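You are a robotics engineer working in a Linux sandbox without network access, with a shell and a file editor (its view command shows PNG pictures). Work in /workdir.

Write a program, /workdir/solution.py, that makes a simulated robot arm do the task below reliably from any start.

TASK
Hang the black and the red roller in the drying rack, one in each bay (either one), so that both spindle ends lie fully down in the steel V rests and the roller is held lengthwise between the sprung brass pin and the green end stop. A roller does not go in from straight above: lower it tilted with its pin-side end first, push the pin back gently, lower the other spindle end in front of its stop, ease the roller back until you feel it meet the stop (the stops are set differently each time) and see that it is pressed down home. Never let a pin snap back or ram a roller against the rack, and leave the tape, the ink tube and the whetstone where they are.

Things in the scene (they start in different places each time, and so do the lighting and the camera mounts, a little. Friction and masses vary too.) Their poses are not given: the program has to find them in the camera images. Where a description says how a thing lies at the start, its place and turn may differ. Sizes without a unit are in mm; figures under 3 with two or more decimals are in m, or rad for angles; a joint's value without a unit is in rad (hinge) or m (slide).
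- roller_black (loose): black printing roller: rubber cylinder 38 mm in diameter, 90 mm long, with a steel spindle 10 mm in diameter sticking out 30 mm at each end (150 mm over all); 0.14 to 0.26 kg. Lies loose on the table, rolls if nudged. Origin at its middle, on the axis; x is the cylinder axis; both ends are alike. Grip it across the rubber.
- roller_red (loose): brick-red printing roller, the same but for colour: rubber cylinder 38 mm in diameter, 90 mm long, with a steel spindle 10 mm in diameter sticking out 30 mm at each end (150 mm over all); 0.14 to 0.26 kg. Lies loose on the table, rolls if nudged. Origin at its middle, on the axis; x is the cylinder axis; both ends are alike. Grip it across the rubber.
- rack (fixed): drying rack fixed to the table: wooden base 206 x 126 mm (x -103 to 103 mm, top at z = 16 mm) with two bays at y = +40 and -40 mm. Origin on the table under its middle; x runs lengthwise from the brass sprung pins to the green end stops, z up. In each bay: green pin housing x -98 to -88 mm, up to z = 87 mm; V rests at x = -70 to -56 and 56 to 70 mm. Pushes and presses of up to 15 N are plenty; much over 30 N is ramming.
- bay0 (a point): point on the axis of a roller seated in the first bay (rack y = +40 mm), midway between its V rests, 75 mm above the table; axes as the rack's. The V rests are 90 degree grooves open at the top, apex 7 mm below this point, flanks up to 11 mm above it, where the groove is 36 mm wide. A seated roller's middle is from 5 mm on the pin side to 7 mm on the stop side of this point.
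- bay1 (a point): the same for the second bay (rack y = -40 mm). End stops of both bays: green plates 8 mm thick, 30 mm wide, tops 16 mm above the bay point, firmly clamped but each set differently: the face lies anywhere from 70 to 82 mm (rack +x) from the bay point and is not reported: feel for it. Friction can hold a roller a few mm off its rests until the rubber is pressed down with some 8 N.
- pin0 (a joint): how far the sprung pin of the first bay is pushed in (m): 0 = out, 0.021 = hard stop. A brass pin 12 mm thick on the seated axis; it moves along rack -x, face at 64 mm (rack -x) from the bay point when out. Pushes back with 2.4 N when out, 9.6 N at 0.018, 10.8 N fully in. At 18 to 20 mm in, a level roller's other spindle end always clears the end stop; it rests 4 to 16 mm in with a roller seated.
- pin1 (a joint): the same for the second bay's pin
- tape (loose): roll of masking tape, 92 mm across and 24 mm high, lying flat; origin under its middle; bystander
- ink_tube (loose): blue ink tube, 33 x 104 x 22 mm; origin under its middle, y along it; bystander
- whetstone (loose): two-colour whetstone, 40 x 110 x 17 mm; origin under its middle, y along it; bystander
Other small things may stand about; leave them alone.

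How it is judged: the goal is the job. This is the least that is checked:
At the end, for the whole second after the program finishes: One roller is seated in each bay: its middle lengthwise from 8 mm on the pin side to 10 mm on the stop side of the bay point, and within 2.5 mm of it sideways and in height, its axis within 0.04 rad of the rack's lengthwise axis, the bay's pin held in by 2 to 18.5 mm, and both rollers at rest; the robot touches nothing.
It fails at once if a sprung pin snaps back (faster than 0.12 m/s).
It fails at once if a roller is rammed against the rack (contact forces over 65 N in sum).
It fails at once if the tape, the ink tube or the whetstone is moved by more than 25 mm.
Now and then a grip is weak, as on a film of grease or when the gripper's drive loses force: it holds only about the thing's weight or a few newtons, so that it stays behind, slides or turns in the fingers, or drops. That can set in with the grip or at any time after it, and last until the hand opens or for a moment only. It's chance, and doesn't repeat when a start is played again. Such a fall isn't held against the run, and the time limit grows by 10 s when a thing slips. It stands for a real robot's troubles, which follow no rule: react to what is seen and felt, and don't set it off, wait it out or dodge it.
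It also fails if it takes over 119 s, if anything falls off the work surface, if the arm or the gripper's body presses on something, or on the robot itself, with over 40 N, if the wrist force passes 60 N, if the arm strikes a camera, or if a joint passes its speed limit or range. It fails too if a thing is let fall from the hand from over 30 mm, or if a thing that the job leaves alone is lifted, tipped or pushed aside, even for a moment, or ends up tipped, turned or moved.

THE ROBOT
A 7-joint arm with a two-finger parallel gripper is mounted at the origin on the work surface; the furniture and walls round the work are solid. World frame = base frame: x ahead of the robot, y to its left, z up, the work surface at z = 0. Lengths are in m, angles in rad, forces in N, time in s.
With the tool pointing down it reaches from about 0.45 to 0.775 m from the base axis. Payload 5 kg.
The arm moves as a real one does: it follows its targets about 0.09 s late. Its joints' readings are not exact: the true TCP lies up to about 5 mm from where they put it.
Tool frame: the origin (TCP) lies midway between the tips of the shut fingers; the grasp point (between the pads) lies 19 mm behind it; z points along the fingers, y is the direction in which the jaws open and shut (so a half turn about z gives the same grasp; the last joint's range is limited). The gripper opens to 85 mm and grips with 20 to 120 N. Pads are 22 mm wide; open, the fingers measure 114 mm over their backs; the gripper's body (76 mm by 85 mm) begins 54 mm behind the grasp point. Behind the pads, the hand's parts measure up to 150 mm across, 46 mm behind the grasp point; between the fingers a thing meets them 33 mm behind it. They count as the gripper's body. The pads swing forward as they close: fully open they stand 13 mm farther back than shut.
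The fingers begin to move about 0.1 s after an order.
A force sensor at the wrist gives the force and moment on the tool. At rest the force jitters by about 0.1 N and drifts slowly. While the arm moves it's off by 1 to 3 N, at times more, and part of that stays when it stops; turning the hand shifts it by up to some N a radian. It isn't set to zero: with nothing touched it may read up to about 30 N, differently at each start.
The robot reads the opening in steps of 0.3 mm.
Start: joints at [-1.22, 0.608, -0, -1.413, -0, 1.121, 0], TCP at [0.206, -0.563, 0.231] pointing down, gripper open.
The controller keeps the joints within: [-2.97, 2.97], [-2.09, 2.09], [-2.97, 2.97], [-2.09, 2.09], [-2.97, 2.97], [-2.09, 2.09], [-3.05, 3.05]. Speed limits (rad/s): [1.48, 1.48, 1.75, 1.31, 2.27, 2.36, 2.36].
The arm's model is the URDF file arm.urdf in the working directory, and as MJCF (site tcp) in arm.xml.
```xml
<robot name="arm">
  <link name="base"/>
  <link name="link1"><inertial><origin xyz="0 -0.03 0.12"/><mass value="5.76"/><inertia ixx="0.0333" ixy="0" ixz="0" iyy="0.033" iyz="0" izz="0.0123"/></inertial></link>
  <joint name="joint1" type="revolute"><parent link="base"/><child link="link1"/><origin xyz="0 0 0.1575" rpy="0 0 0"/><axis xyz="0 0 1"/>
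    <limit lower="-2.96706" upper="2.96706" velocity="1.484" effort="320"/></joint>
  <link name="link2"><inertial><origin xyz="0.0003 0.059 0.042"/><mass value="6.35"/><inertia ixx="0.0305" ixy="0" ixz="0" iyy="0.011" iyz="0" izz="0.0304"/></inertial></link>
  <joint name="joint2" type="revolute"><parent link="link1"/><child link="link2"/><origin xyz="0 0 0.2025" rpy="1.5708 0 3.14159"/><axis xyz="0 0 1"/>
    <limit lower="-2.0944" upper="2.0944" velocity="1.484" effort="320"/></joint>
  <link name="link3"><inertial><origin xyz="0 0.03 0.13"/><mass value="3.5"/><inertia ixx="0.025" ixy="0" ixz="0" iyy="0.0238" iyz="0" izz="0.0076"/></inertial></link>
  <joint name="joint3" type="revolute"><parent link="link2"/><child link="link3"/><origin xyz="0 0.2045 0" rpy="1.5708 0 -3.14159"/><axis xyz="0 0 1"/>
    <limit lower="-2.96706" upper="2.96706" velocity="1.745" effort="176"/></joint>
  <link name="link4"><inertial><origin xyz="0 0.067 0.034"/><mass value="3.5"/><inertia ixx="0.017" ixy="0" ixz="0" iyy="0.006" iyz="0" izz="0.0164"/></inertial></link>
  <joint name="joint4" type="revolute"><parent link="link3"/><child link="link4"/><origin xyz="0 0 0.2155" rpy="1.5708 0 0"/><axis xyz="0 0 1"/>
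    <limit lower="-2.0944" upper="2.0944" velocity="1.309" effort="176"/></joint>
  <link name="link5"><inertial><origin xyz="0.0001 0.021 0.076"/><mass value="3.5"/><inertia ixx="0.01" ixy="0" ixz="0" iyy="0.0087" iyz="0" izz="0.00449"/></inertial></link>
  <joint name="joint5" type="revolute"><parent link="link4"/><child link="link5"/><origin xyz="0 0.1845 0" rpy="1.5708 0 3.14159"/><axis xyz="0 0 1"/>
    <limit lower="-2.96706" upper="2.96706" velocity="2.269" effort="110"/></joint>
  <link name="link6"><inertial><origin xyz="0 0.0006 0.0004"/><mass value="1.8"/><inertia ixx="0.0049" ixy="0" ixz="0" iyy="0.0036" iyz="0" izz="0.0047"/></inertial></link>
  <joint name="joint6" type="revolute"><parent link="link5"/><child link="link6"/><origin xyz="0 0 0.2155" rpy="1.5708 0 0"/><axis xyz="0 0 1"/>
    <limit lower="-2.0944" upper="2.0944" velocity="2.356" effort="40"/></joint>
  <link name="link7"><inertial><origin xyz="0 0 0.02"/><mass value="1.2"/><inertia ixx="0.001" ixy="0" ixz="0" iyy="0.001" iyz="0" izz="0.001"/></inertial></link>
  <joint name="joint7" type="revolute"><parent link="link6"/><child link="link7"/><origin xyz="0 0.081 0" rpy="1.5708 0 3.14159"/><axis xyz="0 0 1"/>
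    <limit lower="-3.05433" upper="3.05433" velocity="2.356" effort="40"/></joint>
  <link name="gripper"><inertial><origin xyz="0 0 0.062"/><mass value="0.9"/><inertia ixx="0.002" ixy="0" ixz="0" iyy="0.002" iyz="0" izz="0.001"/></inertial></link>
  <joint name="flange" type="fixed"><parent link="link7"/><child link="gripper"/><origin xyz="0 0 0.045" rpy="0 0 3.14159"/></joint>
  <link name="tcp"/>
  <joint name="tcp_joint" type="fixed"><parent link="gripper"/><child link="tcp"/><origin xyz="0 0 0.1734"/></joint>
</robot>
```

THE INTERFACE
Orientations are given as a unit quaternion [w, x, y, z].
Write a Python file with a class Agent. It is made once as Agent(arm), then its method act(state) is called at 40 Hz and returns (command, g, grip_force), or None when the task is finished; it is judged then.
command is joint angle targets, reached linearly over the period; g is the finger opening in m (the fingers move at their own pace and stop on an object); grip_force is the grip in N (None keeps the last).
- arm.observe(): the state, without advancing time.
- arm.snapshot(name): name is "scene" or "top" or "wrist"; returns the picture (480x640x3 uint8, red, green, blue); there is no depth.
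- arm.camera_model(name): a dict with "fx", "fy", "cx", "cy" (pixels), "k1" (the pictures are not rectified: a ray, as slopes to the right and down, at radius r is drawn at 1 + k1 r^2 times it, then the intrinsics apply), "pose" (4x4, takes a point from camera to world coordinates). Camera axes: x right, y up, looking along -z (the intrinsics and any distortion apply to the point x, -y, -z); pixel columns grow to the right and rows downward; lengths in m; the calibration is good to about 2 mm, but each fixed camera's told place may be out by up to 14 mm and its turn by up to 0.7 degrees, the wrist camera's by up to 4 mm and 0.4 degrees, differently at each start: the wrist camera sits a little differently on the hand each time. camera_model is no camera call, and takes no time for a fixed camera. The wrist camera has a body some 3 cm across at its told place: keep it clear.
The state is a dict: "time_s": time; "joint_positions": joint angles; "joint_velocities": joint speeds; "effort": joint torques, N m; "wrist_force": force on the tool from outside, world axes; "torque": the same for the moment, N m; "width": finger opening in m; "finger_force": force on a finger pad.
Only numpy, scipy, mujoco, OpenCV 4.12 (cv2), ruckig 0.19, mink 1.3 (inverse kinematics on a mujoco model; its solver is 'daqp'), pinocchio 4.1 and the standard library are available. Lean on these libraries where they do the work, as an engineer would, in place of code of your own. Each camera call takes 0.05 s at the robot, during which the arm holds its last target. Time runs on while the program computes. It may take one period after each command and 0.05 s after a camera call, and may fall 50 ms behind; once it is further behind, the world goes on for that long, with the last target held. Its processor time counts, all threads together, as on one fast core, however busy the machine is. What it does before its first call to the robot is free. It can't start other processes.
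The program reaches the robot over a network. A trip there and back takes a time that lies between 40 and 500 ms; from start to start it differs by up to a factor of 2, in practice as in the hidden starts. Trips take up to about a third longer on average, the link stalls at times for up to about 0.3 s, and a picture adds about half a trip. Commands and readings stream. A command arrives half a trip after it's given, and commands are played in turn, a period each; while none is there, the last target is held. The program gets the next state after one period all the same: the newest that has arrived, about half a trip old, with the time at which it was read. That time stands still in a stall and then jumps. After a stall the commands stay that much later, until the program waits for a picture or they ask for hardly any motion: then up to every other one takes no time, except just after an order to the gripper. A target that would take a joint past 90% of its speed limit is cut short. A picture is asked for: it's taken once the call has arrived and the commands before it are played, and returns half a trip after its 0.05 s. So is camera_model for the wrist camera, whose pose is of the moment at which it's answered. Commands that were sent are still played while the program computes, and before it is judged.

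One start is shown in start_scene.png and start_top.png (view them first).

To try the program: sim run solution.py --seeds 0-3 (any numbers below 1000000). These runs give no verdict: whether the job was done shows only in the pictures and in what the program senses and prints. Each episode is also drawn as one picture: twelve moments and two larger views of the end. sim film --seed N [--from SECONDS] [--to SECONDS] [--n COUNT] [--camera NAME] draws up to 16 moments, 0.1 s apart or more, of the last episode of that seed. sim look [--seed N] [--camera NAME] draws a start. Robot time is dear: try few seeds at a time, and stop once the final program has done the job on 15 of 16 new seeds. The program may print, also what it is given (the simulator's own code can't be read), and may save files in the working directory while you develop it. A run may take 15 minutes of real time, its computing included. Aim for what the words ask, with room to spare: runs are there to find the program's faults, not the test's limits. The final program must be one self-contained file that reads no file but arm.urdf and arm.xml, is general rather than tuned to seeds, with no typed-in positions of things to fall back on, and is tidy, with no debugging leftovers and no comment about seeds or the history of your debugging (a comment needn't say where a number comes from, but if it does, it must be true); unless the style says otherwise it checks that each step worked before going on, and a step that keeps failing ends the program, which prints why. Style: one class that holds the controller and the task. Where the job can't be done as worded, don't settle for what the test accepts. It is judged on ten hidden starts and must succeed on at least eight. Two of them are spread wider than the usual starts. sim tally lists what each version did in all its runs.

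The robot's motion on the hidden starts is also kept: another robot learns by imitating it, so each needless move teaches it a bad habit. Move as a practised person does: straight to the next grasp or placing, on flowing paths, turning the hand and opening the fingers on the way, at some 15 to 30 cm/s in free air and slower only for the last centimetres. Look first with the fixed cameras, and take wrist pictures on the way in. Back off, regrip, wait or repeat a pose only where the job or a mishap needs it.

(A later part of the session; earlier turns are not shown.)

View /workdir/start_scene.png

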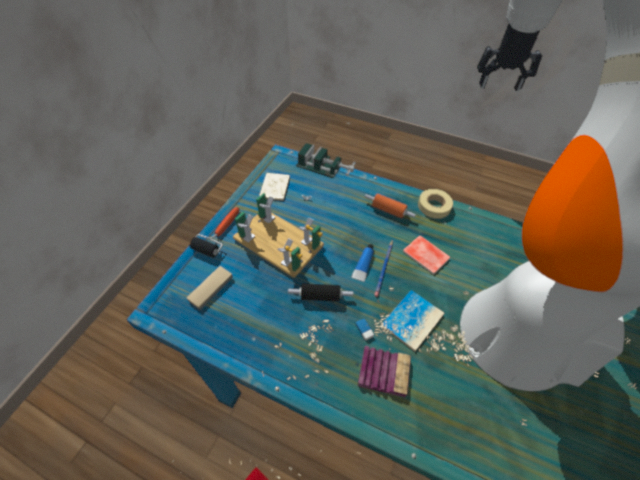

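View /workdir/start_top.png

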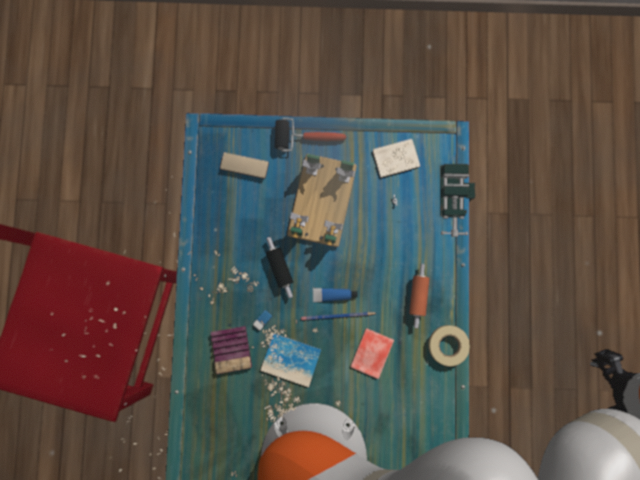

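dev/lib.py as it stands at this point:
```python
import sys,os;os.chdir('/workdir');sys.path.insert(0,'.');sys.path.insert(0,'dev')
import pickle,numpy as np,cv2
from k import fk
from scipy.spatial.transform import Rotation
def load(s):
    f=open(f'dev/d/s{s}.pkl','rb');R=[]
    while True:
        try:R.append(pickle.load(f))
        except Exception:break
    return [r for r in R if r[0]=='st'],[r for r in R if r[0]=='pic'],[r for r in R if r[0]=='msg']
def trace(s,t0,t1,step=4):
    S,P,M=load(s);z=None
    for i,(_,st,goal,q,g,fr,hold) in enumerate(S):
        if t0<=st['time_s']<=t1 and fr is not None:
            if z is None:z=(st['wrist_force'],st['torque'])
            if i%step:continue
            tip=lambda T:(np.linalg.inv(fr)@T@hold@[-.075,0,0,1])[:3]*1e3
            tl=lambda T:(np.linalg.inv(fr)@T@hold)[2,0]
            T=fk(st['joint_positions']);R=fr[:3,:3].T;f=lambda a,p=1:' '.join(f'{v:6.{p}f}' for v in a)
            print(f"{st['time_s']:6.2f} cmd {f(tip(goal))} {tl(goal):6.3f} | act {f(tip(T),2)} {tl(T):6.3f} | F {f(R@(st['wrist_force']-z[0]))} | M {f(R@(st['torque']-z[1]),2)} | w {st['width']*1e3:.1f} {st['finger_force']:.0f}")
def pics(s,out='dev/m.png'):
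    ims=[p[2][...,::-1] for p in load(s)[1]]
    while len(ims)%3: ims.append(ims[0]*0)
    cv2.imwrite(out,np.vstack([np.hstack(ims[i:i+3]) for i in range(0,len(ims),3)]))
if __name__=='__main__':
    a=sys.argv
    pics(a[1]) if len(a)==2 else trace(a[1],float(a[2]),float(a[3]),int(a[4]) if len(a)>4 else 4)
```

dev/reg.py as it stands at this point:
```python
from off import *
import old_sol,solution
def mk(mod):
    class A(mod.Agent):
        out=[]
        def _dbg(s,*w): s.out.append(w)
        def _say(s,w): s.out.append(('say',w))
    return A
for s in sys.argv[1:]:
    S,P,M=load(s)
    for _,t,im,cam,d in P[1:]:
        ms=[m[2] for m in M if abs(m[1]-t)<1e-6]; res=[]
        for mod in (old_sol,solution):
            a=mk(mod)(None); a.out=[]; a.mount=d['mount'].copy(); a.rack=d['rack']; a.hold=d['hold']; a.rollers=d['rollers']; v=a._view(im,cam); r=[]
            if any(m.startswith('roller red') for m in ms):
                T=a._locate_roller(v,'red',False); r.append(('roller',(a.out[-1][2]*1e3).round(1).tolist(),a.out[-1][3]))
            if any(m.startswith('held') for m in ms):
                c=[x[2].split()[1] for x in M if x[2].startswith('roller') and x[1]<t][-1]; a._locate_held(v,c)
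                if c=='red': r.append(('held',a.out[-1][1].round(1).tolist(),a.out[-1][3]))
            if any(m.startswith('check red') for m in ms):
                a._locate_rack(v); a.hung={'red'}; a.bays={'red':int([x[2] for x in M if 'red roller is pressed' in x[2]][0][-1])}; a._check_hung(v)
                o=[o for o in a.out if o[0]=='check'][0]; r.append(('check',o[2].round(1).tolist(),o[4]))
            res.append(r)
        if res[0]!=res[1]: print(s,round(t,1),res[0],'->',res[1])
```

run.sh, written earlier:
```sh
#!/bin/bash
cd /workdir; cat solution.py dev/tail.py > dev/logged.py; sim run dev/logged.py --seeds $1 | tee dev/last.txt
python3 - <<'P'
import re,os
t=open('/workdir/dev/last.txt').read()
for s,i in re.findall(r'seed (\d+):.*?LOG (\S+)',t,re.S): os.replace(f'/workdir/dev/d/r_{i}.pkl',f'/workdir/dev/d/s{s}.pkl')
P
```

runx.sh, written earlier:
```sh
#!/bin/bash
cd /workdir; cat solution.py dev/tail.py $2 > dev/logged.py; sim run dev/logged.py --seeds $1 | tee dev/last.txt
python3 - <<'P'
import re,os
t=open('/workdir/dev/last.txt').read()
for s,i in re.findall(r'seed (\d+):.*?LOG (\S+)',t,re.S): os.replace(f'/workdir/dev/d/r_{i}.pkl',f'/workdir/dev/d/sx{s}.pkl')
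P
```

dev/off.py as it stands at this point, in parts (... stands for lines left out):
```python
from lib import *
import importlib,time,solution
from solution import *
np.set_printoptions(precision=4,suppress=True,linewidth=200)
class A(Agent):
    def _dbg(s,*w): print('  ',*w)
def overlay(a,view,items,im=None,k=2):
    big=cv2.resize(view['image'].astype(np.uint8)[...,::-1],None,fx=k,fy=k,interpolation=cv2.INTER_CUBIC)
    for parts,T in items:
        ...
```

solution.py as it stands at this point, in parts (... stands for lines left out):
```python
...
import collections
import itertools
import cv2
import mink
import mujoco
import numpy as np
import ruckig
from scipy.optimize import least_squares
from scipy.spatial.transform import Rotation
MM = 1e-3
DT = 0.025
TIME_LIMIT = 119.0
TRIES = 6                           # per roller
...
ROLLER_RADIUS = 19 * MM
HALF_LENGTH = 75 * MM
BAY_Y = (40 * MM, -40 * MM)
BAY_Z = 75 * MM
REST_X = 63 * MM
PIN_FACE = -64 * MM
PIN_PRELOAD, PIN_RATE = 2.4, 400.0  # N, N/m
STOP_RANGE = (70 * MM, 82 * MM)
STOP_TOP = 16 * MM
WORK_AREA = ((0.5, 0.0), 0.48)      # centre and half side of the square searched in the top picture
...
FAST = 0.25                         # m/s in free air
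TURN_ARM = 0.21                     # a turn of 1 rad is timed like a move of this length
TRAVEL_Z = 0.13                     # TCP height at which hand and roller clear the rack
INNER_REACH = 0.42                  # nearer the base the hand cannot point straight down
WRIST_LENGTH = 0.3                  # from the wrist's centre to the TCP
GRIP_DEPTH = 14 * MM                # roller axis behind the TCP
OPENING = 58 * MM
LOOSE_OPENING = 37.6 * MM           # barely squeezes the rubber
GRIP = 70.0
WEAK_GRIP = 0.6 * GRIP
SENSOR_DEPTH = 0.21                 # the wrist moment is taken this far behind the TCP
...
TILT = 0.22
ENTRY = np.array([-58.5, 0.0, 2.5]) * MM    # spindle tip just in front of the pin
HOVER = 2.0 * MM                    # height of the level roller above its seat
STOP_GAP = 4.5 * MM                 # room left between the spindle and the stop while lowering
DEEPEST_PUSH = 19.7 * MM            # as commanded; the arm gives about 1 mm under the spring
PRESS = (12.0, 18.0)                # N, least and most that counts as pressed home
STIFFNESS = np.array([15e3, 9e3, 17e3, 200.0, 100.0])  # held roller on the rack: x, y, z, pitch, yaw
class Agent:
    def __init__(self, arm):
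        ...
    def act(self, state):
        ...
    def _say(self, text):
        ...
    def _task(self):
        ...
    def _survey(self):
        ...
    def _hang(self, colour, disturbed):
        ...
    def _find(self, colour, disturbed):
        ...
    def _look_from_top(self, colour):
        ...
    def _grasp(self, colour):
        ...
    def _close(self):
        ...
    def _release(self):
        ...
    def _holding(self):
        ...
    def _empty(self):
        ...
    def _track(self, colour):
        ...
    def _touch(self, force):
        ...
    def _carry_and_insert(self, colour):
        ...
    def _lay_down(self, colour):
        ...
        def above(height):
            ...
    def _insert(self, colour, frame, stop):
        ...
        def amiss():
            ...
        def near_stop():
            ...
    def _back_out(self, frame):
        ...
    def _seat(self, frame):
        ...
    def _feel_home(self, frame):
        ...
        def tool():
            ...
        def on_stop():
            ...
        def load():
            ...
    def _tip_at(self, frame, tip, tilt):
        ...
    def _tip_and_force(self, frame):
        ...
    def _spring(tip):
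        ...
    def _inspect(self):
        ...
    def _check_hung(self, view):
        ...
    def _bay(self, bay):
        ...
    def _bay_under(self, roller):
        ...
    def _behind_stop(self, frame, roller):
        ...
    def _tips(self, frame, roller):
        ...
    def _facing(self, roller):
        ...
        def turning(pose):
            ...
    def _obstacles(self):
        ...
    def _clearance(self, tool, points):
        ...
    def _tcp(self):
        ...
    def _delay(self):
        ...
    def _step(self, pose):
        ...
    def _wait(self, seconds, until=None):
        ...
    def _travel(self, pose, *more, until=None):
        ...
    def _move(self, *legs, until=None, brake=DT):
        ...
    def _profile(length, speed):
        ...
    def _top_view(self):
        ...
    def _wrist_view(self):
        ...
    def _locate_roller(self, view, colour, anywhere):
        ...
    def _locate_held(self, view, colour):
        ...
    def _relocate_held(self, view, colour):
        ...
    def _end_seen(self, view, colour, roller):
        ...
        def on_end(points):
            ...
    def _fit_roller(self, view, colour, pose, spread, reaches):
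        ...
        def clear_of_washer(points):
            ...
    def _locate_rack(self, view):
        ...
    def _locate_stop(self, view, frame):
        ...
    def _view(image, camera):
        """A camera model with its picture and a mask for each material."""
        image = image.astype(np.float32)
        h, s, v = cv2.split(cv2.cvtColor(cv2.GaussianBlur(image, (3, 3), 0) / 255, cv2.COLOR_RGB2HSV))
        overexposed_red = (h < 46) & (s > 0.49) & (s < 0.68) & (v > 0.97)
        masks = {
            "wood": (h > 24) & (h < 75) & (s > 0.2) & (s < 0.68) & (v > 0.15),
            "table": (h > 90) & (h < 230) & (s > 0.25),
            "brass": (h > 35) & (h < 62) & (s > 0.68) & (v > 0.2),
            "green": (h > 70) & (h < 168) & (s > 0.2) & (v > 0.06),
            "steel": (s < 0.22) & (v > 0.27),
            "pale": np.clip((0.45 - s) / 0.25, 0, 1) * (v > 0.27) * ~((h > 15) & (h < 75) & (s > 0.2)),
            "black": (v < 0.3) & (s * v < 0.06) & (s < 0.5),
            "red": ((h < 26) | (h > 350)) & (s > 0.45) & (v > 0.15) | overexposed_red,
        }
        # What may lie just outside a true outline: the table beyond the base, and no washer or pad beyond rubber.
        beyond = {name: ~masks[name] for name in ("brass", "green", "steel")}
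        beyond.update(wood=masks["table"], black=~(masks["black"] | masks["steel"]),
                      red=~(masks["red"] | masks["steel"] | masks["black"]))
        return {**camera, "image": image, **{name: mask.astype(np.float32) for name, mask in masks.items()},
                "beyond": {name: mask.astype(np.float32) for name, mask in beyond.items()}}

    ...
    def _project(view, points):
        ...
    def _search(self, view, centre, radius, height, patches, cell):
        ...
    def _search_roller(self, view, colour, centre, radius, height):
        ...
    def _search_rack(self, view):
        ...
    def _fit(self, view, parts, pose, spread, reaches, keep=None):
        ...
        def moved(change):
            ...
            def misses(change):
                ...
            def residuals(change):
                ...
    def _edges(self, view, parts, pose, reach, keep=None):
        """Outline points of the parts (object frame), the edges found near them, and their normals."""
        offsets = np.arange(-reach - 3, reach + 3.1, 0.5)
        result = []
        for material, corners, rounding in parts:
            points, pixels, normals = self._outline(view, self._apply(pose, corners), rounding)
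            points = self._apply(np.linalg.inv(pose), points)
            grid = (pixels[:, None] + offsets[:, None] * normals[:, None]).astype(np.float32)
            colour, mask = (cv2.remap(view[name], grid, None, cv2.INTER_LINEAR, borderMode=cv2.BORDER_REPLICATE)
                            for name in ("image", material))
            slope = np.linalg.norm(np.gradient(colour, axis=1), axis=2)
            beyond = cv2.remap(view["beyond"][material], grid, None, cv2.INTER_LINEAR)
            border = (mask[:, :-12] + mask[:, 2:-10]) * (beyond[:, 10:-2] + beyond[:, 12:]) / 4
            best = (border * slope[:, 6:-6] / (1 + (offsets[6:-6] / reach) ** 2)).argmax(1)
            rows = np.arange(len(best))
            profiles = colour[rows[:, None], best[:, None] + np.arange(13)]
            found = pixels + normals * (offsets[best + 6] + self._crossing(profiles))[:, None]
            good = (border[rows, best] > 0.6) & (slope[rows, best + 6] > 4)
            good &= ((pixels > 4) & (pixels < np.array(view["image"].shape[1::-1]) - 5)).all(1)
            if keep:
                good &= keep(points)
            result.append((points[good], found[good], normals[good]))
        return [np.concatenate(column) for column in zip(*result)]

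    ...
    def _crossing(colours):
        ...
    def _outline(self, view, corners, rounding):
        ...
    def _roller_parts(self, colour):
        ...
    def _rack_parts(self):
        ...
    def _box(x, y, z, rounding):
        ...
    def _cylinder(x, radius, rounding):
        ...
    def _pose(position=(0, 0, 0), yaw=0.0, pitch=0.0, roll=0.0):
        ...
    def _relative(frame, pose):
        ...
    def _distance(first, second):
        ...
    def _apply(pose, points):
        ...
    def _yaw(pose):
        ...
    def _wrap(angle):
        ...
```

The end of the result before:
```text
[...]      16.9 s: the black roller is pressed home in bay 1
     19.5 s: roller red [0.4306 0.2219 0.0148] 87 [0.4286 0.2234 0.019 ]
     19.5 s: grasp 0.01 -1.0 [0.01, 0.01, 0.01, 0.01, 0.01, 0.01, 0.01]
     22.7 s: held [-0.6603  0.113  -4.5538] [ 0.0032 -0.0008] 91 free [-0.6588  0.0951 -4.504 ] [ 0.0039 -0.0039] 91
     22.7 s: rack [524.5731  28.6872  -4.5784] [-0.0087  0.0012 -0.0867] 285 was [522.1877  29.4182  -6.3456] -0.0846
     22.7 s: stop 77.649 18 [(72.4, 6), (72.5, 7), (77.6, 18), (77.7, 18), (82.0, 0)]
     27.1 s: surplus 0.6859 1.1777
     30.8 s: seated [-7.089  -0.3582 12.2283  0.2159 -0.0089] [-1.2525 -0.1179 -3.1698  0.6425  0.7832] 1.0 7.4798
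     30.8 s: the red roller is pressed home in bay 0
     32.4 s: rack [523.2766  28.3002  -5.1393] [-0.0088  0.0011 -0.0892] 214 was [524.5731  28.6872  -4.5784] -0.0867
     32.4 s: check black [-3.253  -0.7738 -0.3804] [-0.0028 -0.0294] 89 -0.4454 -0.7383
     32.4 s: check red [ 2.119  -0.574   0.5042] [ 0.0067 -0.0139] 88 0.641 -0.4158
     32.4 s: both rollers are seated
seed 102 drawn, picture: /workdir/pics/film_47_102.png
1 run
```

```bash
cd /workdir && sim run solution.py --seeds 106-110 | tee dev/final2.txt | sed 's/(forces smoothed.*limit)//' | grep -v printed
```

```text
seed 106: ran (65.77 s, 1.86 s of it while the program computed)
  peaks : {'wrist_N': 19.74, 'joint_speed': 0.45}
     14.8 s: the red roller is pressed home in bay 1
     17.0 s: the black roller is not where it was expected
     25.9 s: the black roller is not where it was expected
     34.4 s: the black roller is not where it was expected
     43.0 s: the black roller is not where it was expected
     51.4 s: the black roller is not where it was expected
     60.0 s: the black roller is not where it was expected
     64.0 s: giving up: the black roller is not hung after 6 tries
seed 107: ran (32.99 s, 0.51 s of it while the program computed)
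  peaks : {'wrist_N': 17.54, 'joint_speed': 0.44}
     15.7 s: the black roller is pressed home in bay 1
     29.7 s: the red roller is pressed home in bay 0
     31.5 s: both rollers are seated
seed 108: ran (38.06 s, 1.13 s of it while the program computed)
  peaks : {'wrist_N': 19.84, 'joint_speed': 0.65}
     13.3 s: the black roller is pressed home in bay 1
     26.8 s: the red roller is pressed home in bay 0
     28.4 s: the black roller does not look seated
     34.9 s: the black roller is pressed home in bay 1
     36.6 s: both rollers are seated
seed 109: ran (27.27 s, 0.54 s of it while the program computed)
  peaks : {'wrist_N': 17.37, 'joint_speed': 0.6}
     13.4 s: the red roller is pressed home in bay 1
     24.3 s: the black roller is pressed home in bay 0
     25.8 s: both rollers are seated
seed 110: ran (34.94 s, 0.48 s of it while the program computed)
  peaks : {'wrist_N': 18.69, 'joint_speed': 0.67}
     16.0 s: the red roller is pressed home in bay 1
     31.7 s: the black roller is pressed home in bay 0
     33.4 s: both rollers are seated
seed 106 drawn, picture: /workdir/pics/film_52_106.png
seed 107 drawn, picture: /workdir/pics/film_52_107.png
seed 108 drawn, picture: /workdir/pics/film_52_108.png
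seed 109 drawn, picture: /workdir/pics/film_52_109.png
seed 110 drawn, picture: /workdir/pics/film_52_110.png
5 run
```

View /workdir/pics/film_52_106.png

```bash
cd /workdir && sim film --seed 106 --from 15.5 --to 18 --n 6 --camera wrist; sim look --seed 106 --camera top
```

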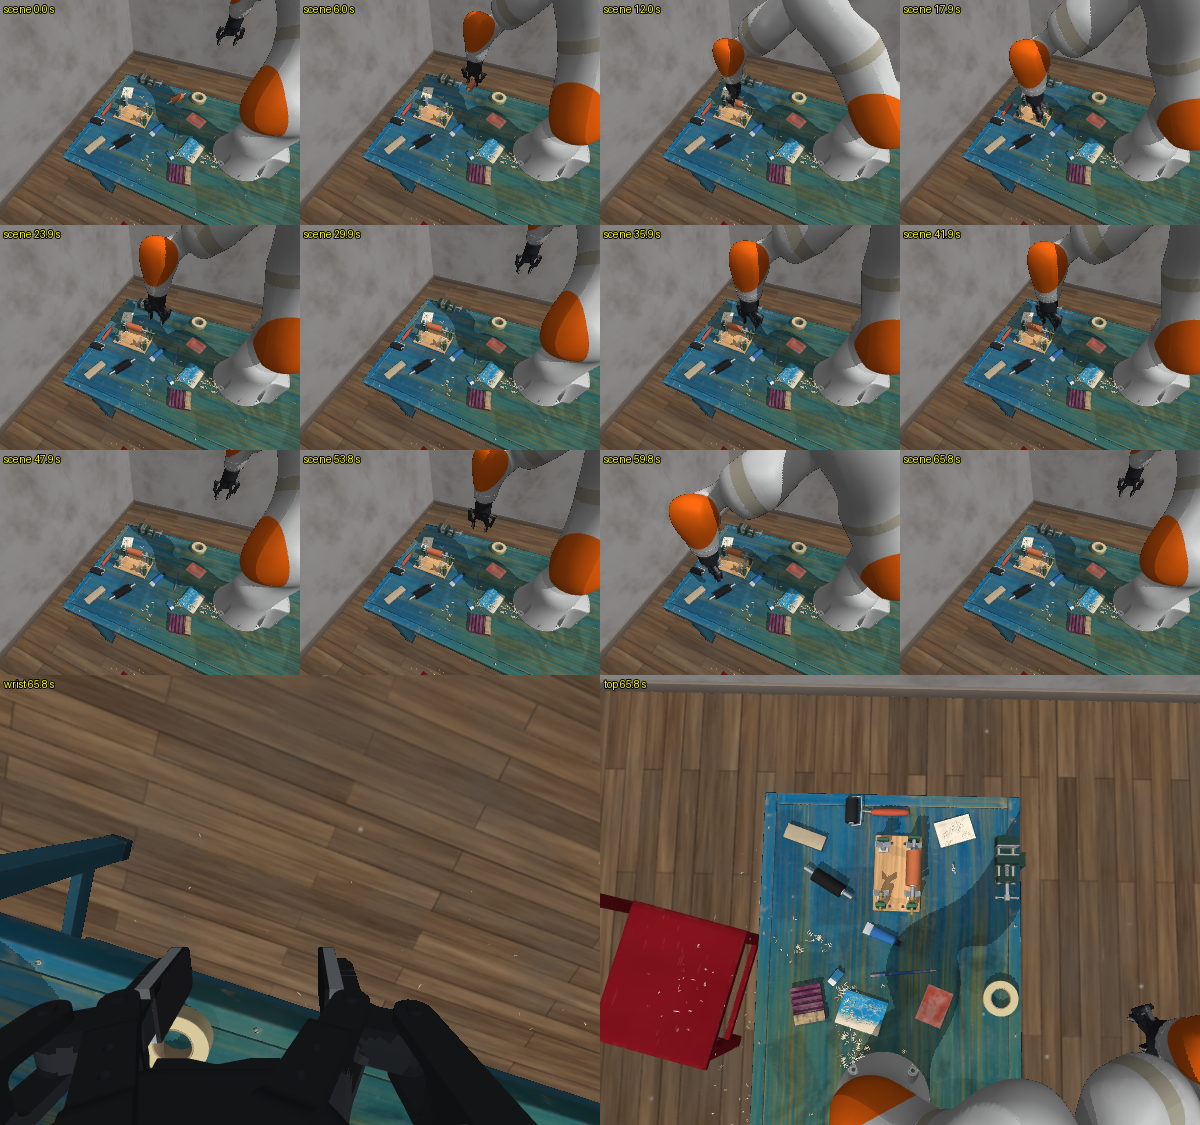

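```text
picture: /workdir/pics/part_4_106.png
picture: /workdir/pics/look_46.png
```

```bash
cd /workdir && cat > dev/x3.py <<'P'

_B2=Agent
class Agent(_B2):
    def _look_from_top(s,c):
        raise RuntimeError('dev stop')
        yield
P
dev/runx.sh 106 dev/x3.py | cut -c1-170; python3 - <<'P'
import sys;sys.path.insert(0,'/workdir/dev')
from lib import *
P=load('x106')[1];cv2.imwrite('dev/m.png',np.hstack([P[0][2][...,::-1],P[-1][2][...,::-1]]))
P
dev/run.sh 108 | cut -c1-170
```

View /workdir/dev/m.png

```text
seed 106: ran (27.83 s, 0.55 s of it while the program computed)
  peaks (forces smoothed over 0.04 s; joint_speed as a share of its limit): {'wrist_N': 19.69, 'joint_speed': 0.45}
  printed:
    LOG 221632136_3989
      2.9 s: roller red [ 0.3875 -0.2439  0.0207] 76 [ 0.388 -0.248  0.019]
      2.9 s: grasp 0.01 -1.0 [0.01, 0.01, 0.01, 0.01, 0.01, 0.01, 0.01]
      7.6 s: held [-0.6418 -0.4456 -2.2343] [0.003  0.0015] 92 free [-0.6625 -0.3987 -2.3232] [0.0011 0.0107] 88
      7.6 s: rack [589.488  -30.7828  -0.6641] [ 0.0002  0.0032 -0.0171] 210 was [586.9824 -30.7721   0.    ] -0.0273
      7.6 s: stop 78.4128 21 [(70.0, 0), (74.2, 5), (78.4, 21), (78.4, 21), (78.4, 21)]
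     12.0 s: surplus 0.8001 1.7005
     14.8 s: seated [-7.2594  0.435  12.1967  0.034  -0.009 ] [ 0.7208 -0.1495 -2.6543 -0.7735  0.4827] 1.0 7.5698
     14.8 s: the red roller is pressed home in bay 1
     17.1 s: roller black [0.5603 0.1532 0.019 ] 52 [0.5595 0.1561 0.019 ]
     17.1 s: grasp 0.01 -1.0 [0.01, 0.01, 0.01, 0.01, 0.01, 0.01, 0.01]
     20.9 s: the black roller did not stay put in the fingers
     26.2 s: roller black [0.5599 0.1523 0.0194] 41 [0.5602 0.1532 0.0232]
     26.2 s: anywhere [0.5599 0.1523 0.0192] [0.53  0.848 0.   ] 47.15
     26.2 s: the black roller is not where it was expected
     26.2 s: giving up: dev stop
seed 106 drawn, picture: /workdir/pics/film_53_106.png
1 run
seed 108: ran (38.04 s, 1.04 s of it while the program computed)
  peaks (forces smoothed over 0.04 s; joint_speed as a share of its limit): {'wrist_N': 19.51, 'joint_speed': 0.65}
  printed:
    LOG 221665372_4021
      3.4 s: roller black [ 0.4055 -0.2093  0.0162] 91 [ 0.408 -0.216  0.019]
      3.4 s: grasp 0.01 -1.0 [0.01, 0.01, 0.01, 0.01, 0.01, 0.01, 0.01]
      7.1 s: held [ 0.681  0.371 -2.373] [0.0044 0.0012] 53 free [ 0.683   0.547  -2.6376] [-0.004   0.0335] 52
      7.1 s: rack [567.9527  10.9442  -4.5228] [-0.0033  0.0021 -0.0745] 243 was [567.3669  10.7149   0.    ] -0.0678
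      7.1 s: stop 78.2649 23 [(70.0, 0), (73.6, 6), (78.3, 23), (78.5, 23), (82.0, 0)]
     11.5 s: surplus 0.8693 1.4134
     13.4 s: seated [-9.3528  0.241  13.4382 -0.1555  0.0248] [-0.2189  0.2824 -1.169  -0.963   1.9822] 1.0 9.6423
     13.4 s: the black roller is pressed home in bay 1
     15.7 s: roller red [0.5361 0.1794 0.0164] 98 [0.5375 0.1827 0.019 ]
     15.7 s: grasp 0.01 -1.0 [0.01, 0.01, 0.01, 0.01, 0.01, 0.01, 0.01]
     19.2 s: held [ 0.1459  0.1578 -3.7168] [ 0.0009 -0.0002] 104 free [ 0.1459  0.1517 -3.7199] [ 0.0012 -0.0009] 105
     19.2 s: rack [567.8795  10.5875  -3.2649] [-0.0064  0.0011 -0.0728] 255 was [567.9527  10.9442  -4.5228] -0.0746
     19.2 s: stop 78.9502 18 [(70.0, 0), (73.0, 0), (79.0, 18), (79.0, 17), (79.0, 17)]
     23.5 s: surplus 0.8092 1.4159
     26.8 s: seated [-7.8564  0.1549 12.1984 -0.1608 -0.0206] [ 0.3679 -0.0932 -2.8478 -1.7532  0.3159] 1.0 6.7464
     26.8 s: the red roller is pressed home in bay 0
     28.5 s: rack [567.671   10.4322  -3.7748] [-0.0074  0.0015 -0.0714] 182 was [567.8795  10.5875  -3.2649] -0.0728
     28.5 s: check black [ 3.9247 -1.789  -6.3598] [0.0091 0.0782] 50 -6.4858 -1.2581
     28.5 s: the black roller does not look seated
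     28.5 s: check red [ 4.3249 -0.6754  0.4711] [ 0.0028 -0.015 ] 83 0.6383 -0.5203
     29.7 s: roller black [0.4609 0.0443 0.0184] 8 [ 0.5651 -0.0287  0.0706]
     29.7 s: anywhere [ 0.568  -0.0296  0.0741] [ 0.9968 -0.0786  0.0128] 50
     30.4 s: roller black [ 0.5448 -0.0273  0.0188] 30 [ 0.568  -0.0296  0.0741]
     30.4 s: anywhere [ 0.5682 -0.0295  0.0732] [ 0.9969 -0.0788 -0.0032] 52
     30.4 s: grasp 0.01 -1.0 [0.01, 0.01, 0.01, 0.01, 0.01, 0.01, 0.01]
     34.8 s: seated [-10.2009   1.4873  18.1943   0.0185   0.0579] [-0.1978  0.8983 -0.3541  0.019   0.2651] 1.24 8.7586
     34.8 s: the black roller is pressed home in bay 1
     36.5 s: rack [567.6703  10.721   -3.823 ] [-0.0069  0.0014 -0.0719] 180 was [567.671   10.4322  -3.7748] -0.0714
     36.5 s: check black [ 3.2982 -0.498   0.866 ] [-0.0099 -0.0137] 49 0.8214 -0.5684
     36.5 s: check red [ 4.2971 -0.7101  0.7152] [ 0.0018 -0.0117] 86 0.8825 -0.4868
     36.5 s: both rollers are seated
seed 108 drawn, picture: /workdir/pics/film_54_108.png
1 run
```

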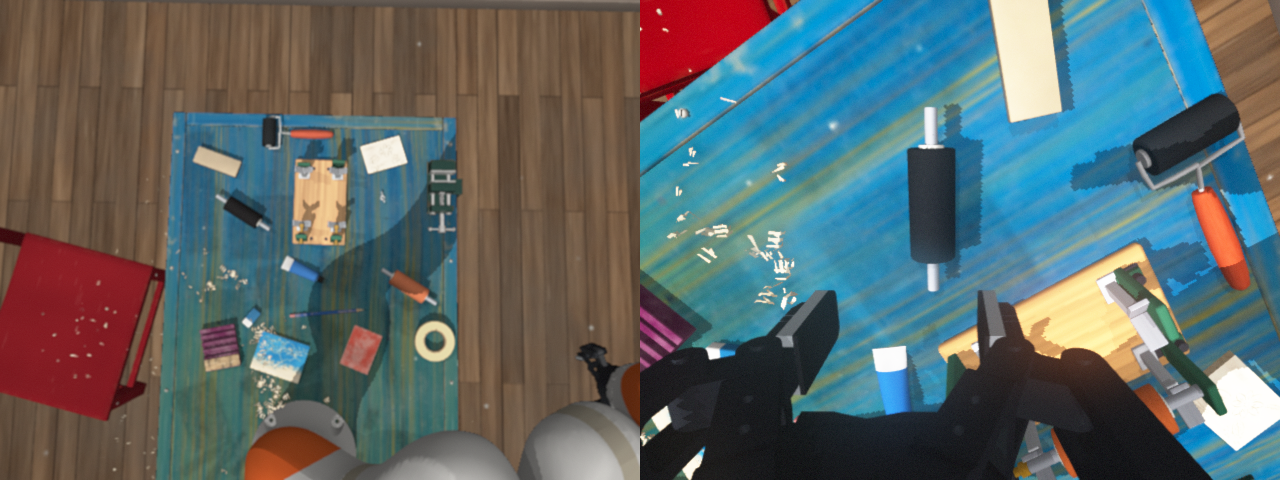

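```bash
cd /workdir && sed -i 's/^import importlib,time,solution/import importlib,time/; s/^from solution import \*/from hooked import */' dev/off.py && python3 - <<'P'
import sys;sys.path.insert(0,'dev')
from off import *
a=A(None);out=[]
for s,t0,pts in (('x106',26.2,[(290,200),(272,200),(311,200),(290,155),(290,255),(320,200),(260,200)]),('x106',20.9,[]),('108',7.1,[]),('108',28.5,[])):
    S,P,M=load(s);_,t,im,cam,d=min(P,key=lambda p:abs(p[1]-t0));v=a._view(im,cam)
    hsv=cv2.cvtColor(cv2.GaussianBlur(im.astype(np.float32),(3,3),0)/255,cv2.COLOR_RGB2HSV)
    for x,y in pts: print(x,y,im[y,x],hsv[y,x].round(2))
    m=np.dstack([v['black'],v['steel'],v['table']*.3])*255
    out.append(np.hstack([im[...,::-1],m.astype(np.uint8)]))
cv2.imwrite('dev/m.png',np.vstack(out))
P
```

View /workdir/dev/m.png

```text
290 200 [44 51 59] [211.1    0.23   0.24]
272 200 [42 51 61] [211.51   0.27   0.24]
311 200 [23 37 43] [204.52   0.4    0.18]
290 155 [51 55 63] [214.52   0.18   0.25]
290 255 [50 71 85] [204.57   0.38   0.33]
320 200 [ 46 103 125] [196.3    0.61   0.49]
260 200 [ 29 133 180] [198.84   0.83   0.71]
```

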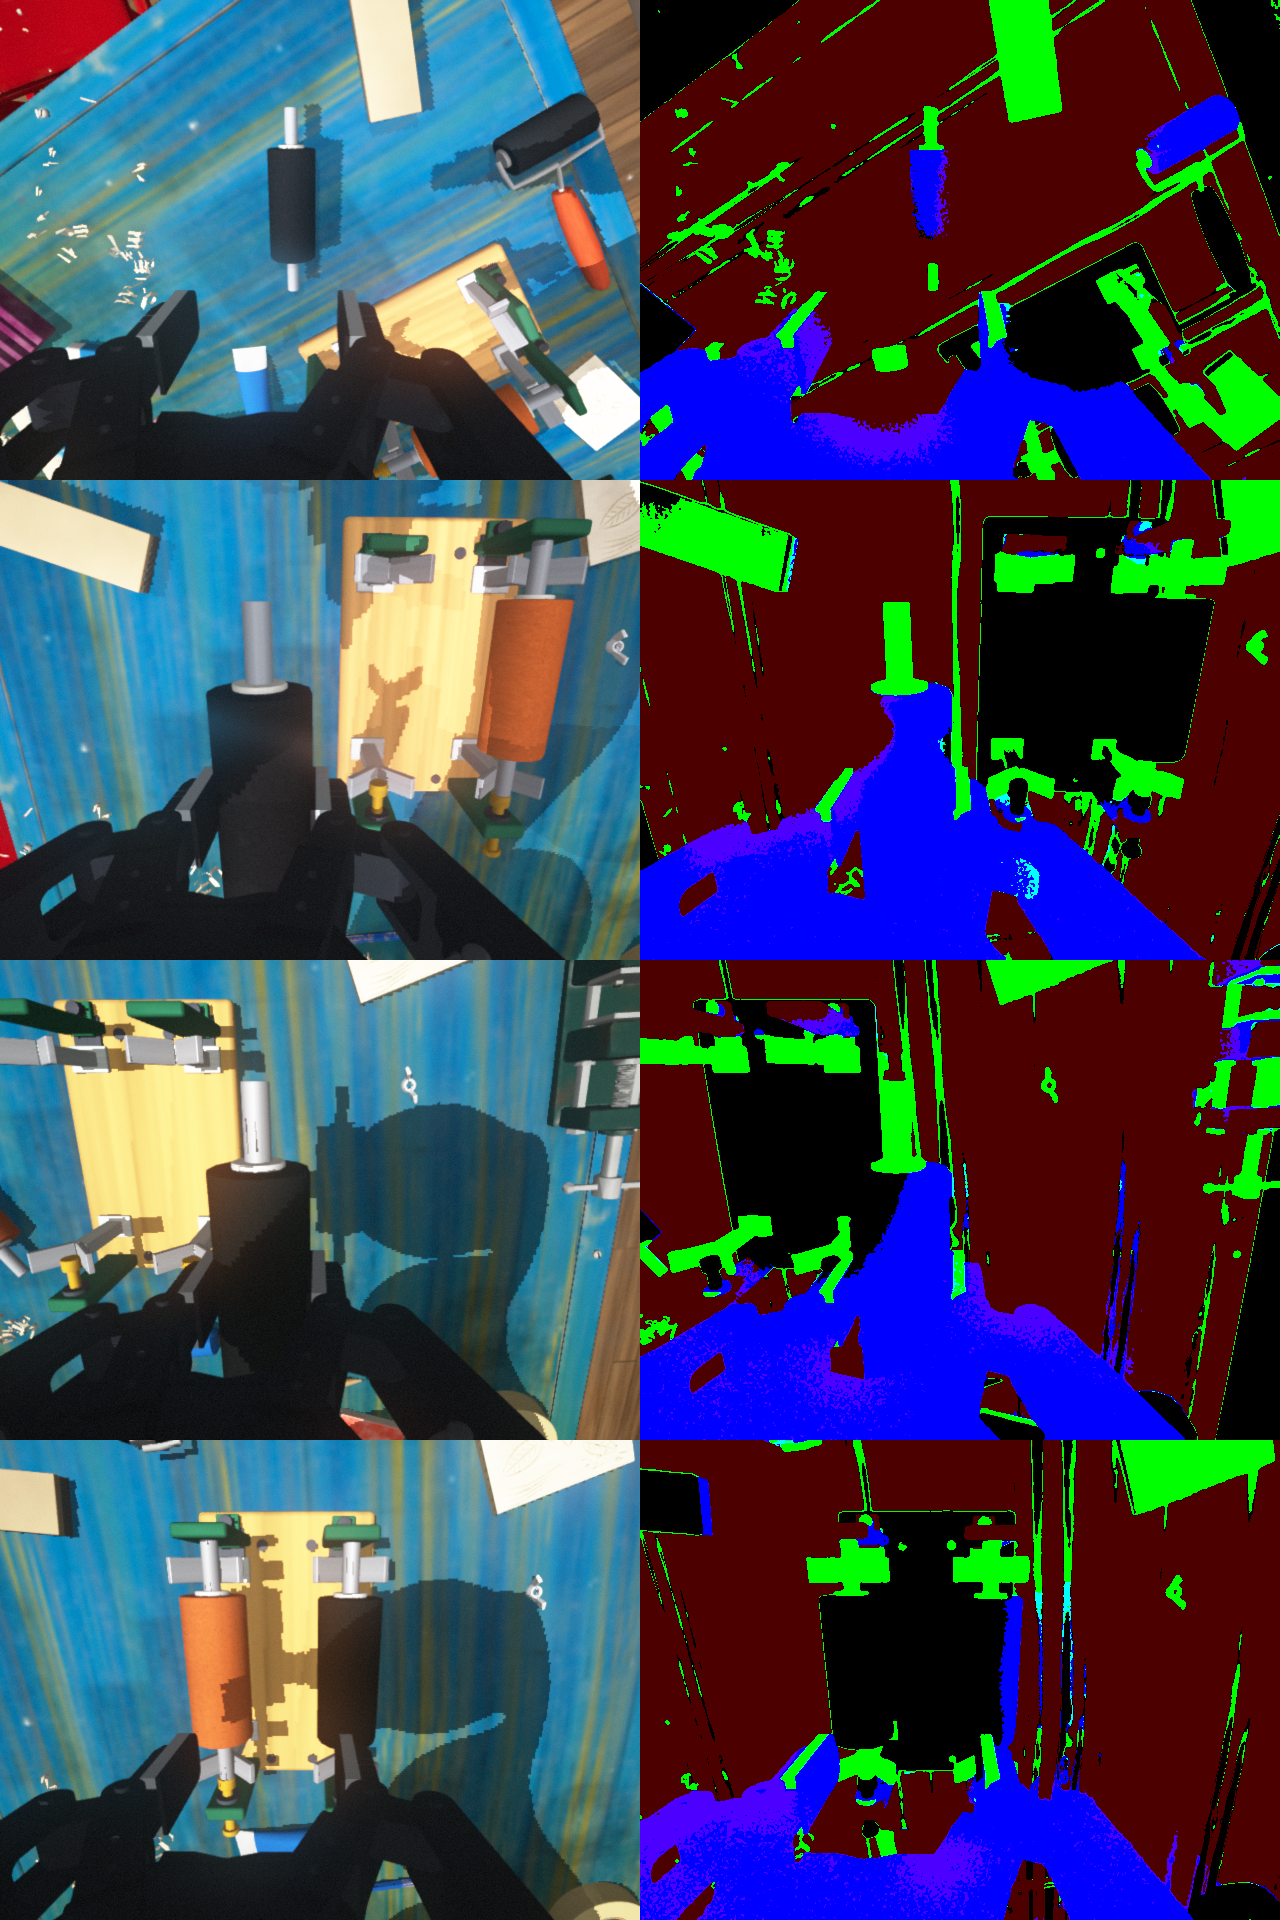

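```bash
cd /workdir && python3 - <<'P'
import sys;sys.path.insert(0,'dev')
from off import *
a=A(None)
for s,t0 in (('x106',26.2),('x106',20.9),('108',7.1),('108',28.5),('26',18.9),('x32',33.7),('27',6.6),('24',7)):
    S,P,M=load(s);_,t,im,cam,d=min(P,key=lambda p:abs(p[1]-t0));im=cv2.GaussianBlur(im.astype(np.float32),(3,3),0)/255
    dark=cv2.erode((im.max(2)<.4).astype(np.uint8),np.ones((7,7)))>0
    g=np.zeros_like(dark);g[405:,:]=1;g[200:400,220:300]=s!='x106' or t0<25
    if t0==28.5: g[:]=0;g[405:]=1;g[160:300,322:378]=1
    if t0==26.2: g[150:260,272:310]=1
    k=dark&g;res=[]
    for thr in (.5,.6,.7,.8,.9):
      for sg in (8,12,18,25,35):
        gl=cv2.GaussianBlur(np.clip(im-thr,0,1),(0,0),sg)
        y=(im-im.mean(2,keepdims=True))[k].ravel();x=(gl-gl.mean(2,keepdims=True))[k].ravel()
        c=x@y/(x@x+1e-9);res.append((round(float(np.std(y-c*x)),4),thr,sg,round(float(c),2)))
    print(s,t0,np.std(y).round(4),sorted(res)[:3],[r for r in res if r[1:3]==(.7,18)],'max',im[k].max().round(2))
P
```

```text
x106 26.2 0.0129 [(0.0078, 0.5, 35, 0.72), (0.0084, 0.5, 25, 0.88), (0.009, 0.6, 35, 1.2)] [(0.0116, 0.7, 18, 2.77)] max 0.39
x106 20.9 0.0264 [(0.0249, 0.5, 35, 1.55), (0.0252, 0.5, 25, 1.96), (0.0256, 0.5, 18, 2.27)] [(0.0263, 0.7, 18, 10.12)] max 0.4
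108 7.1 0.0146 [(0.0095, 0.9, 35, 6.02), (0.01, 0.8, 35, 2.71), (0.0103, 0.7, 35, 1.65)] [(0.0119, 0.7, 18, 2.56)] max 0.37
108 28.5 0.0239 [(0.0161, 0.8, 35, 3.69), (0.0162, 0.5, 35, 1.3), (0.0164, 0.7, 35, 2.22)] [(0.019, 0.7, 18, 2.21)] max 0.39
26 18.9 0.0072 [(0.0072, 0.5, 8, -0.06), (0.0072, 0.5, 12, -0.04), (0.0072, 0.5, 18, -0.02)] [(0.0072, 0.7, 18, -0.06)] max 0.35
x32 33.7 0.0124 [(0.0114, 0.8, 25, 3.79), (0.0114, 0.9, 25, 8.27), (0.0115, 0.6, 18, 3.0)] [(0.0115, 0.7, 18, 3.54)] max 0.39
27 6.6 0.0071 [(0.007, 0.5, 25, -0.07), (0.007, 0.5, 35, -0.07), (0.007, 0.6, 18, -0.08)] [(0.007, 0.7, 18, -0.09)] max 0.4
24 7 0.0123 [(0.0123, 0.5, 8, 1.06), (0.0123, 0.5, 12, 0.58), (0.0123, 0.5, 18, 0.26)] [(0.0123, 0.7, 18, -0.04)] max 0.4
```

```bash
cd /workdir && python3 - <<'P'
import sys;sys.path.insert(0,'dev')
from off import *
for s,t0,pts in (('x106',20.9,[(211,215),(211,240),(211,260),(215,280),(240,250),(308,260),(308,220),(200,240),(320,240)]),('108',7.1,[(211,215),(211,240),(213,280),(240,250),(307,250),(315,250),(330,220),(400,220),(485,230)]),('108',28.5,[(321,170),(321,230),(321,290),(350,230),(378,230),(386,230),(310,222),(398,250),(425,250)])):
    S,P,M=load(s);_,t,im,cam,d=min(P,key=lambda p:abs(p[1]-t0))
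    hsv=cv2.cvtColor(cv2.GaussianBlur(im.astype(np.float32),(3,3),0)/255,cv2.COLOR_RGB2HSV);print(s,t0)
    for x,y in pts: print('  ',x,y,im[y,x],hsv[y,x].round(2))
P
```

```text
x106 20.9
   211 215 [25 44 55] [202.83   0.54   0.21]
   211 240 [34 66 83] [202.19   0.6    0.33]
   211 260 [29 56 71] [202.42   0.59   0.3 ]
   215 280 [27 41 49] [204.72   0.48   0.2 ]
   240 250 [37 50 62] [206.35   0.38   0.25]
   308 260 [73 56 52] [12.31  0.27  0.28]
   308 220 [59 48 44] [10.66  0.22  0.22]
   200 240 [ 51 130 161] [197.2    0.67   0.64]
   320 240 [106 130 128] [177.39   0.2    0.51]
108 7.1
   211 215 [100  66  40] [24.48  0.58  0.39]
   211 240 [94 66 45] [25.47  0.53  0.36]
   213 280 [66 50 37] [24.2   0.45  0.26]
   240 250 [72 61 47] [28.42  0.36  0.27]
   307 250 [19 27 21] [142.25   0.21   0.1 ]
   315 250 [129 151 120] [102.87   0.21   0.58]
   330 220 [41 72 78] [191.62   0.48   0.31]
   400 220 [46 69 62] [168.1    0.32   0.27]
   485 230 [47 66 61] [167.34   0.28   0.25]
108 28.5
   321 170 [86 59 43] [24.24  0.53  0.33]
   321 230 [61 39 22] [25.83  0.61  0.24]
   321 290 [73 47 31] [25.1   0.59  0.28]
   350 230 [47 36 23] [27.98  0.49  0.18]
   378 230 [32 35 35] [165.41   0.13   0.14]
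   386 230 [34 65 76] [191.43   0.5    0.3 ]
   310 222 [158 116  61] [34.54  0.6   0.62]
   398 250 [43 61 58] [172.64   0.28   0.24]
   425 250 [67 70 47] [68.35  0.37  0.28]
```

```bash
cd /workdir && cat > dev/bloom.py <<'P'
import sys;sys.path.insert(0,'dev')
from off import *
for s,t0 in (('x106',26.2),('x106',20.9),('108',7.1),('108',28.5),('x32',33.7)):
    S,P,M=load(s);_,t,im,cam,d=min(P,key=lambda p:abs(p[1]-t0));im=cv2.GaussianBlur(im.astype(np.float32),(3,3),0)/255
    g=np.zeros(im.shape[:2],bool)
    if t0==26.2: g[155:258,273:310]=1; g[420:,180:330]=1; g[365:440,340:420]=1
    if t0==20.9: g[220:400,222:305]=1;g[220:280,213:305]=1;g[430:,150:330]=1
    if t0==7.1: g[225:400,225:305]=1;g[225:280,213:305]=1;g[430:,150:330]=1
    if t0==28.5: g[430:,150:330]=1;g[162:295,323:374]=1
    if t0==33.7: g[225:400,225:300]=1;g[430:,150:330]=1
    k=g&(im.max(2)<.42);res=[]
    sm=cv2.resize(im,None,fx=.25,fy=.25,interpolation=cv2.INTER_AREA)
    for ga in (1,2.2):
     L=im**ga;Ls=sm**ga
     for mode in 'cl':
      for thr in (0,.2,.4,.6,.8):
       for sg in (12,18,25,35,50,70):
        h=np.clip(Ls-thr,0,1) if mode=='c' else Ls*np.clip(Ls.mean(2,keepdims=True)-thr,0,1)
        gl=cv2.resize(cv2.GaussianBlur(h,(0,0),sg/4),(640,480))
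        y=(L-L.mean(2,keepdims=True))[k];x=(gl-gl.mean(2,keepdims=True))[k];y=(y-y.mean(0)).ravel();x=(x-x.mean(0)).ravel()
        c=x@y/(x@x+1e-12);res.append((round(float(np.std(y-c*x)/np.std(y)),3),ga,mode,thr,sg,round(float(c),2)))
    print(s,t0,sorted(res)[:4])
P
python3 dev/bloom.py
```

```text
x106 26.2 [(0.569, 1, 'c', 0, 12, 0.49), (0.58, 1, 'l', 0.4, 35, 2.88), (0.586, 1, 'c', 0, 18, 0.38), (0.595, 1, 'l', 0.4, 25, 3.94)]
x106 20.9 [(0.399, 1, 'c', 0, 12, 0.75), (0.444, 1, 'c', 0, 18, 0.65), (0.448, 1, 'c', 0, 25, 0.59), (0.456, 1, 'c', 0, 35, 0.53)]
108 7.1 [(0.095, 2.2, 'c', 0.8, 35, 1.24), (0.236, 2.2, 'c', 0.8, 50, 1.06), (0.275, 1, 'c', 0, 12, 0.87), (0.293, 2.2, 'c', 0.8, 25, 1.51)]
108 28.5 [(0.194, 2.2, 'c', 0.8, 35, 1.29), (0.256, 1, 'c', 0.8, 50, 4.2), (0.275, 1, 'c', 0, 50, 0.68), (0.282, 1, 'c', 0, 35, 0.66)]
x32 33.7 [(0.913, 1, 'l', 0.6, 70, 1.34), (0.922, 1, 'c', 0.8, 70, 0.66), (0.93, 2.2, 'l', 0.4, 70, 0.04), (0.935, 1, 'l', 0.8, 70, 12.16)]
```

```bash
cd /workdir && python3 - <<'P'
import sys;sys.path.insert(0,'dev')
from off import *
a=load('x106')[1][0][2][...,::-1];b=cv2.imread('pics/look_46.png');print(b.shape,np.abs(a.astype(int)-b).mean())
cv2.imwrite('dev/m.png',np.hstack([a,b]))
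P
```

View /workdir/dev/m.png

```text
(480, 640, 3) 0.928134765625
```

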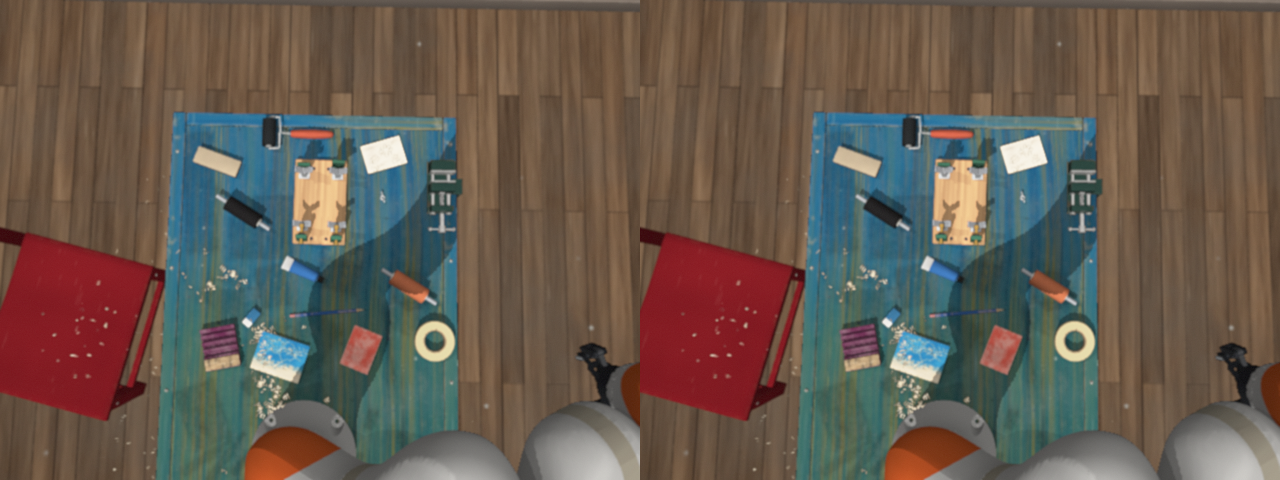

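```bash
cd /workdir && mkdir -p dev/top && time (for s in $(seq 200 319); do f=$(sim look --seed $s --camera top | sed 's/picture: //'); cp $f dev/top/$s.png; done); ls dev/top | wc -l
```

```bash
cd /workdir && cp dev/hooked.py dev/old_sol.py && python3 - <<'P'
s=open('dev/hooked.py').read()
def rep(a,b):
    global s
    assert s.count(a)==1,(s.count(a),a)
    s=s.replace(a,b)
rep('''            "red": ((h''','''            "dark": (v < 0.42) & (s < 0.66),        # black rubber tinted by glare or a smudge, but also some shadows
            "red": ((h''')
rep('''        beyond.update(wood=masks["table"], black=~(masks["black"] | masks["steel"]),
                      red=~(masks["red"] | masks["steel"] | masks["black"]))
''','''        beyond["wood"] = masks["table"]
        beyond["black"] = beyond["dark"] = ~(masks["black"] | masks["steel"])
        beyond["red"] = beyond["black"] & ~masks["red"]
''')
rep('''            points, pixels, normals = self._outline(view, self._apply(pose, corners), rounding)
''','''            if material == "black" and reach <= DARK_REACH:   # this close to the outline, a shadow's edge is unlikely
                material = "dark"
            points, pixels, normals = self._outline(view, self._apply(pose, corners), rounding)
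''')
rep("TRIES = 6 ","DARK_REACH = 6\nTRIES = 6 ")
open('dev/hooked.py','w').write(s)
P
cat > dev/reg.py <<'P'
from off import *
import old_sol,hooked
def mk(mod):
    class A(mod.Agent):
        def _dbg(s,*w): s.out.append(w)
        def _say(s,w): s.out.append(('say',w))
    return A
R={}
for s in sys.argv[2:]:
    hooked.DARK_REACH=int(sys.argv[1])
    S,P,M=load(s)
    for _,t,im,cam,d in P[1:]:
        ms=[m[2] for m in M if abs(m[1]-t)<1e-6]; res=[]
        for mod in (old_sol,hooked):
            a=mk(mod)(None); a.out=[]; a.mount=d['mount'].copy(); a.rack=d['rack']; a.hold=d['hold']; a.rollers=d['rollers']; v=a._view(im,cam); r=[]
            if any(m.startswith('roller black') for m in ms) and not any(m.startswith('anywhere') and float(m.split()[3].strip('[]') or 0)>.05 for m in ms if 0):
                T=a._locate_roller(v,'black',False); r.append(('roller',(a.out[-1][2]*1e3).round(1).tolist(),a.out[-1][3]))
            if any(m.startswith('held') or 'stay put' in m for m in ms):
                c=[x[2].split()[1] for x in M if x[2].startswith('roller') and x[1]<t][-1]; ok=a._locate_held(v,c)
                if c=='black': o=a.out[-1]; r.append(('held',o[1].round(1).tolist()+[round(o[6][1]*100,1)],o[3],ok))
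            if any(m.startswith('check black') for m in ms):
                a._locate_rack(v); a.hung={'black'}; a.bays={'black':int([x[2] for x in M if 'black roller is pressed' in x[2]][0][-1])}; a._check_hung(v)
                o=[o for o in a.out if o[0]=='check'][0]; r.append(('check',o[2].round(1).tolist()+[round(o[3][1]*100,1)],o[4],bool(a.hung)))
            res.append(r)
        for o,n in zip(*res):
            R.setdefault(o[0],[]).append((o[2],n[2]))
            if abs(np.array(o[1])-n[1]).max()>.55 or o[3:]!=n[3:] or n[2]<65: print(s,round(t,1),o,'->',n[1:])
for k,v in R.items(): print(k,np.mean(v,0).round(),np.min(v,0))
P
python3 dev/reg.py 6 $(seq 6 29) x30 x31 x32 102 x106 108 | sed 's/np.float64//g'
```

```text
120

real	4m27.225s
user	0m3.272s
sys	0m0.902s
```

```text
9 24.3 ('check', [6.3, -1.6, 2.9, (1.0)], 50, True) -> ([6.4, -0.8, 0.8, (-1.4)], 85, True)
13 17.5 ('check', [-4.3, -0.5, 0.4, (-1.6)], 60, True) -> ([-4.6, -1.8, -1.4, (-3.8)], 88, True)
13 27.1 ('roller', [561.1, -38.4, 19.3], 30) -> ([561.0, -38.4, 19.3], 30)
13 27.7 ('roller', [561.3, -38.4, 20.0], 29) -> ([561.3, -38.4, 20.0], 29)
13 34.1 ('roller', [561.7, -38.4, 19.3], 29) -> ([561.7, -38.4, 19.3], 30)
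13 34.7 ('roller', [546.4, -36.7, 19.0], 27) -> ([546.3, -36.7, 19.0], 27)
14 32.9 ('check', [-4.4, 0.2, -1.6, (-4.0)], 59, True) -> ([-4.4, -0.0, -0.9, (-3.0)], 88, True)
16 7.5 ('held', [-0.1, 0.6, -1.0, (2.7)], 77, True) -> ([-0.1, 0.7, -1.3, (0.1)], 92, True)
16 28.3 ('check', [4.4, -0.8, 0.6, (-1.3)], 65, True) -> ([4.5, -0.8, 0.7, (-0.6)], 92, True)
21 18.9 ('held', [0.1, -0.2, -0.6, (1.4)], 97, True) -> ([0.1, -0.2, -0.6, (0.8)], 98, True)
x106 20.9 ('held', [0.6, -0.4, 0.2, (1.2)], 62, True) -> ([0.6, -0.1, -0.7, (0.6)], 84, True)
108 7.1 ('held', [0.7, 0.4, -2.4, (3.3)], 53, True) -> ([0.7, 0.4, -2.8, (0.4)], 58, True)
108 28.5 ('check', [3.9, -1.8, -6.4, (7.7)], 49, False) -> ([3.2, -0.5, 0.8, (-1.2)], 93, True)
108 29.7 ('roller', [544.9, -27.3, 19.5], 29) -> ([543.1, -27.1, 17.7], 33)
108 30.4 ('roller', [544.8, -27.3, 18.9], 30) -> ([547.0, -27.5, 21.8], 34)
108 36.5 ('check', [3.3, -0.5, 0.7, (-1.3)], 49, True) -> ([3.1, -0.5, 1.2, (-0.3)], 93, True)
roller [91. 96.] [27 27]
held [88. 91.] [53 58]
check [85. 92.] [49 71]
```

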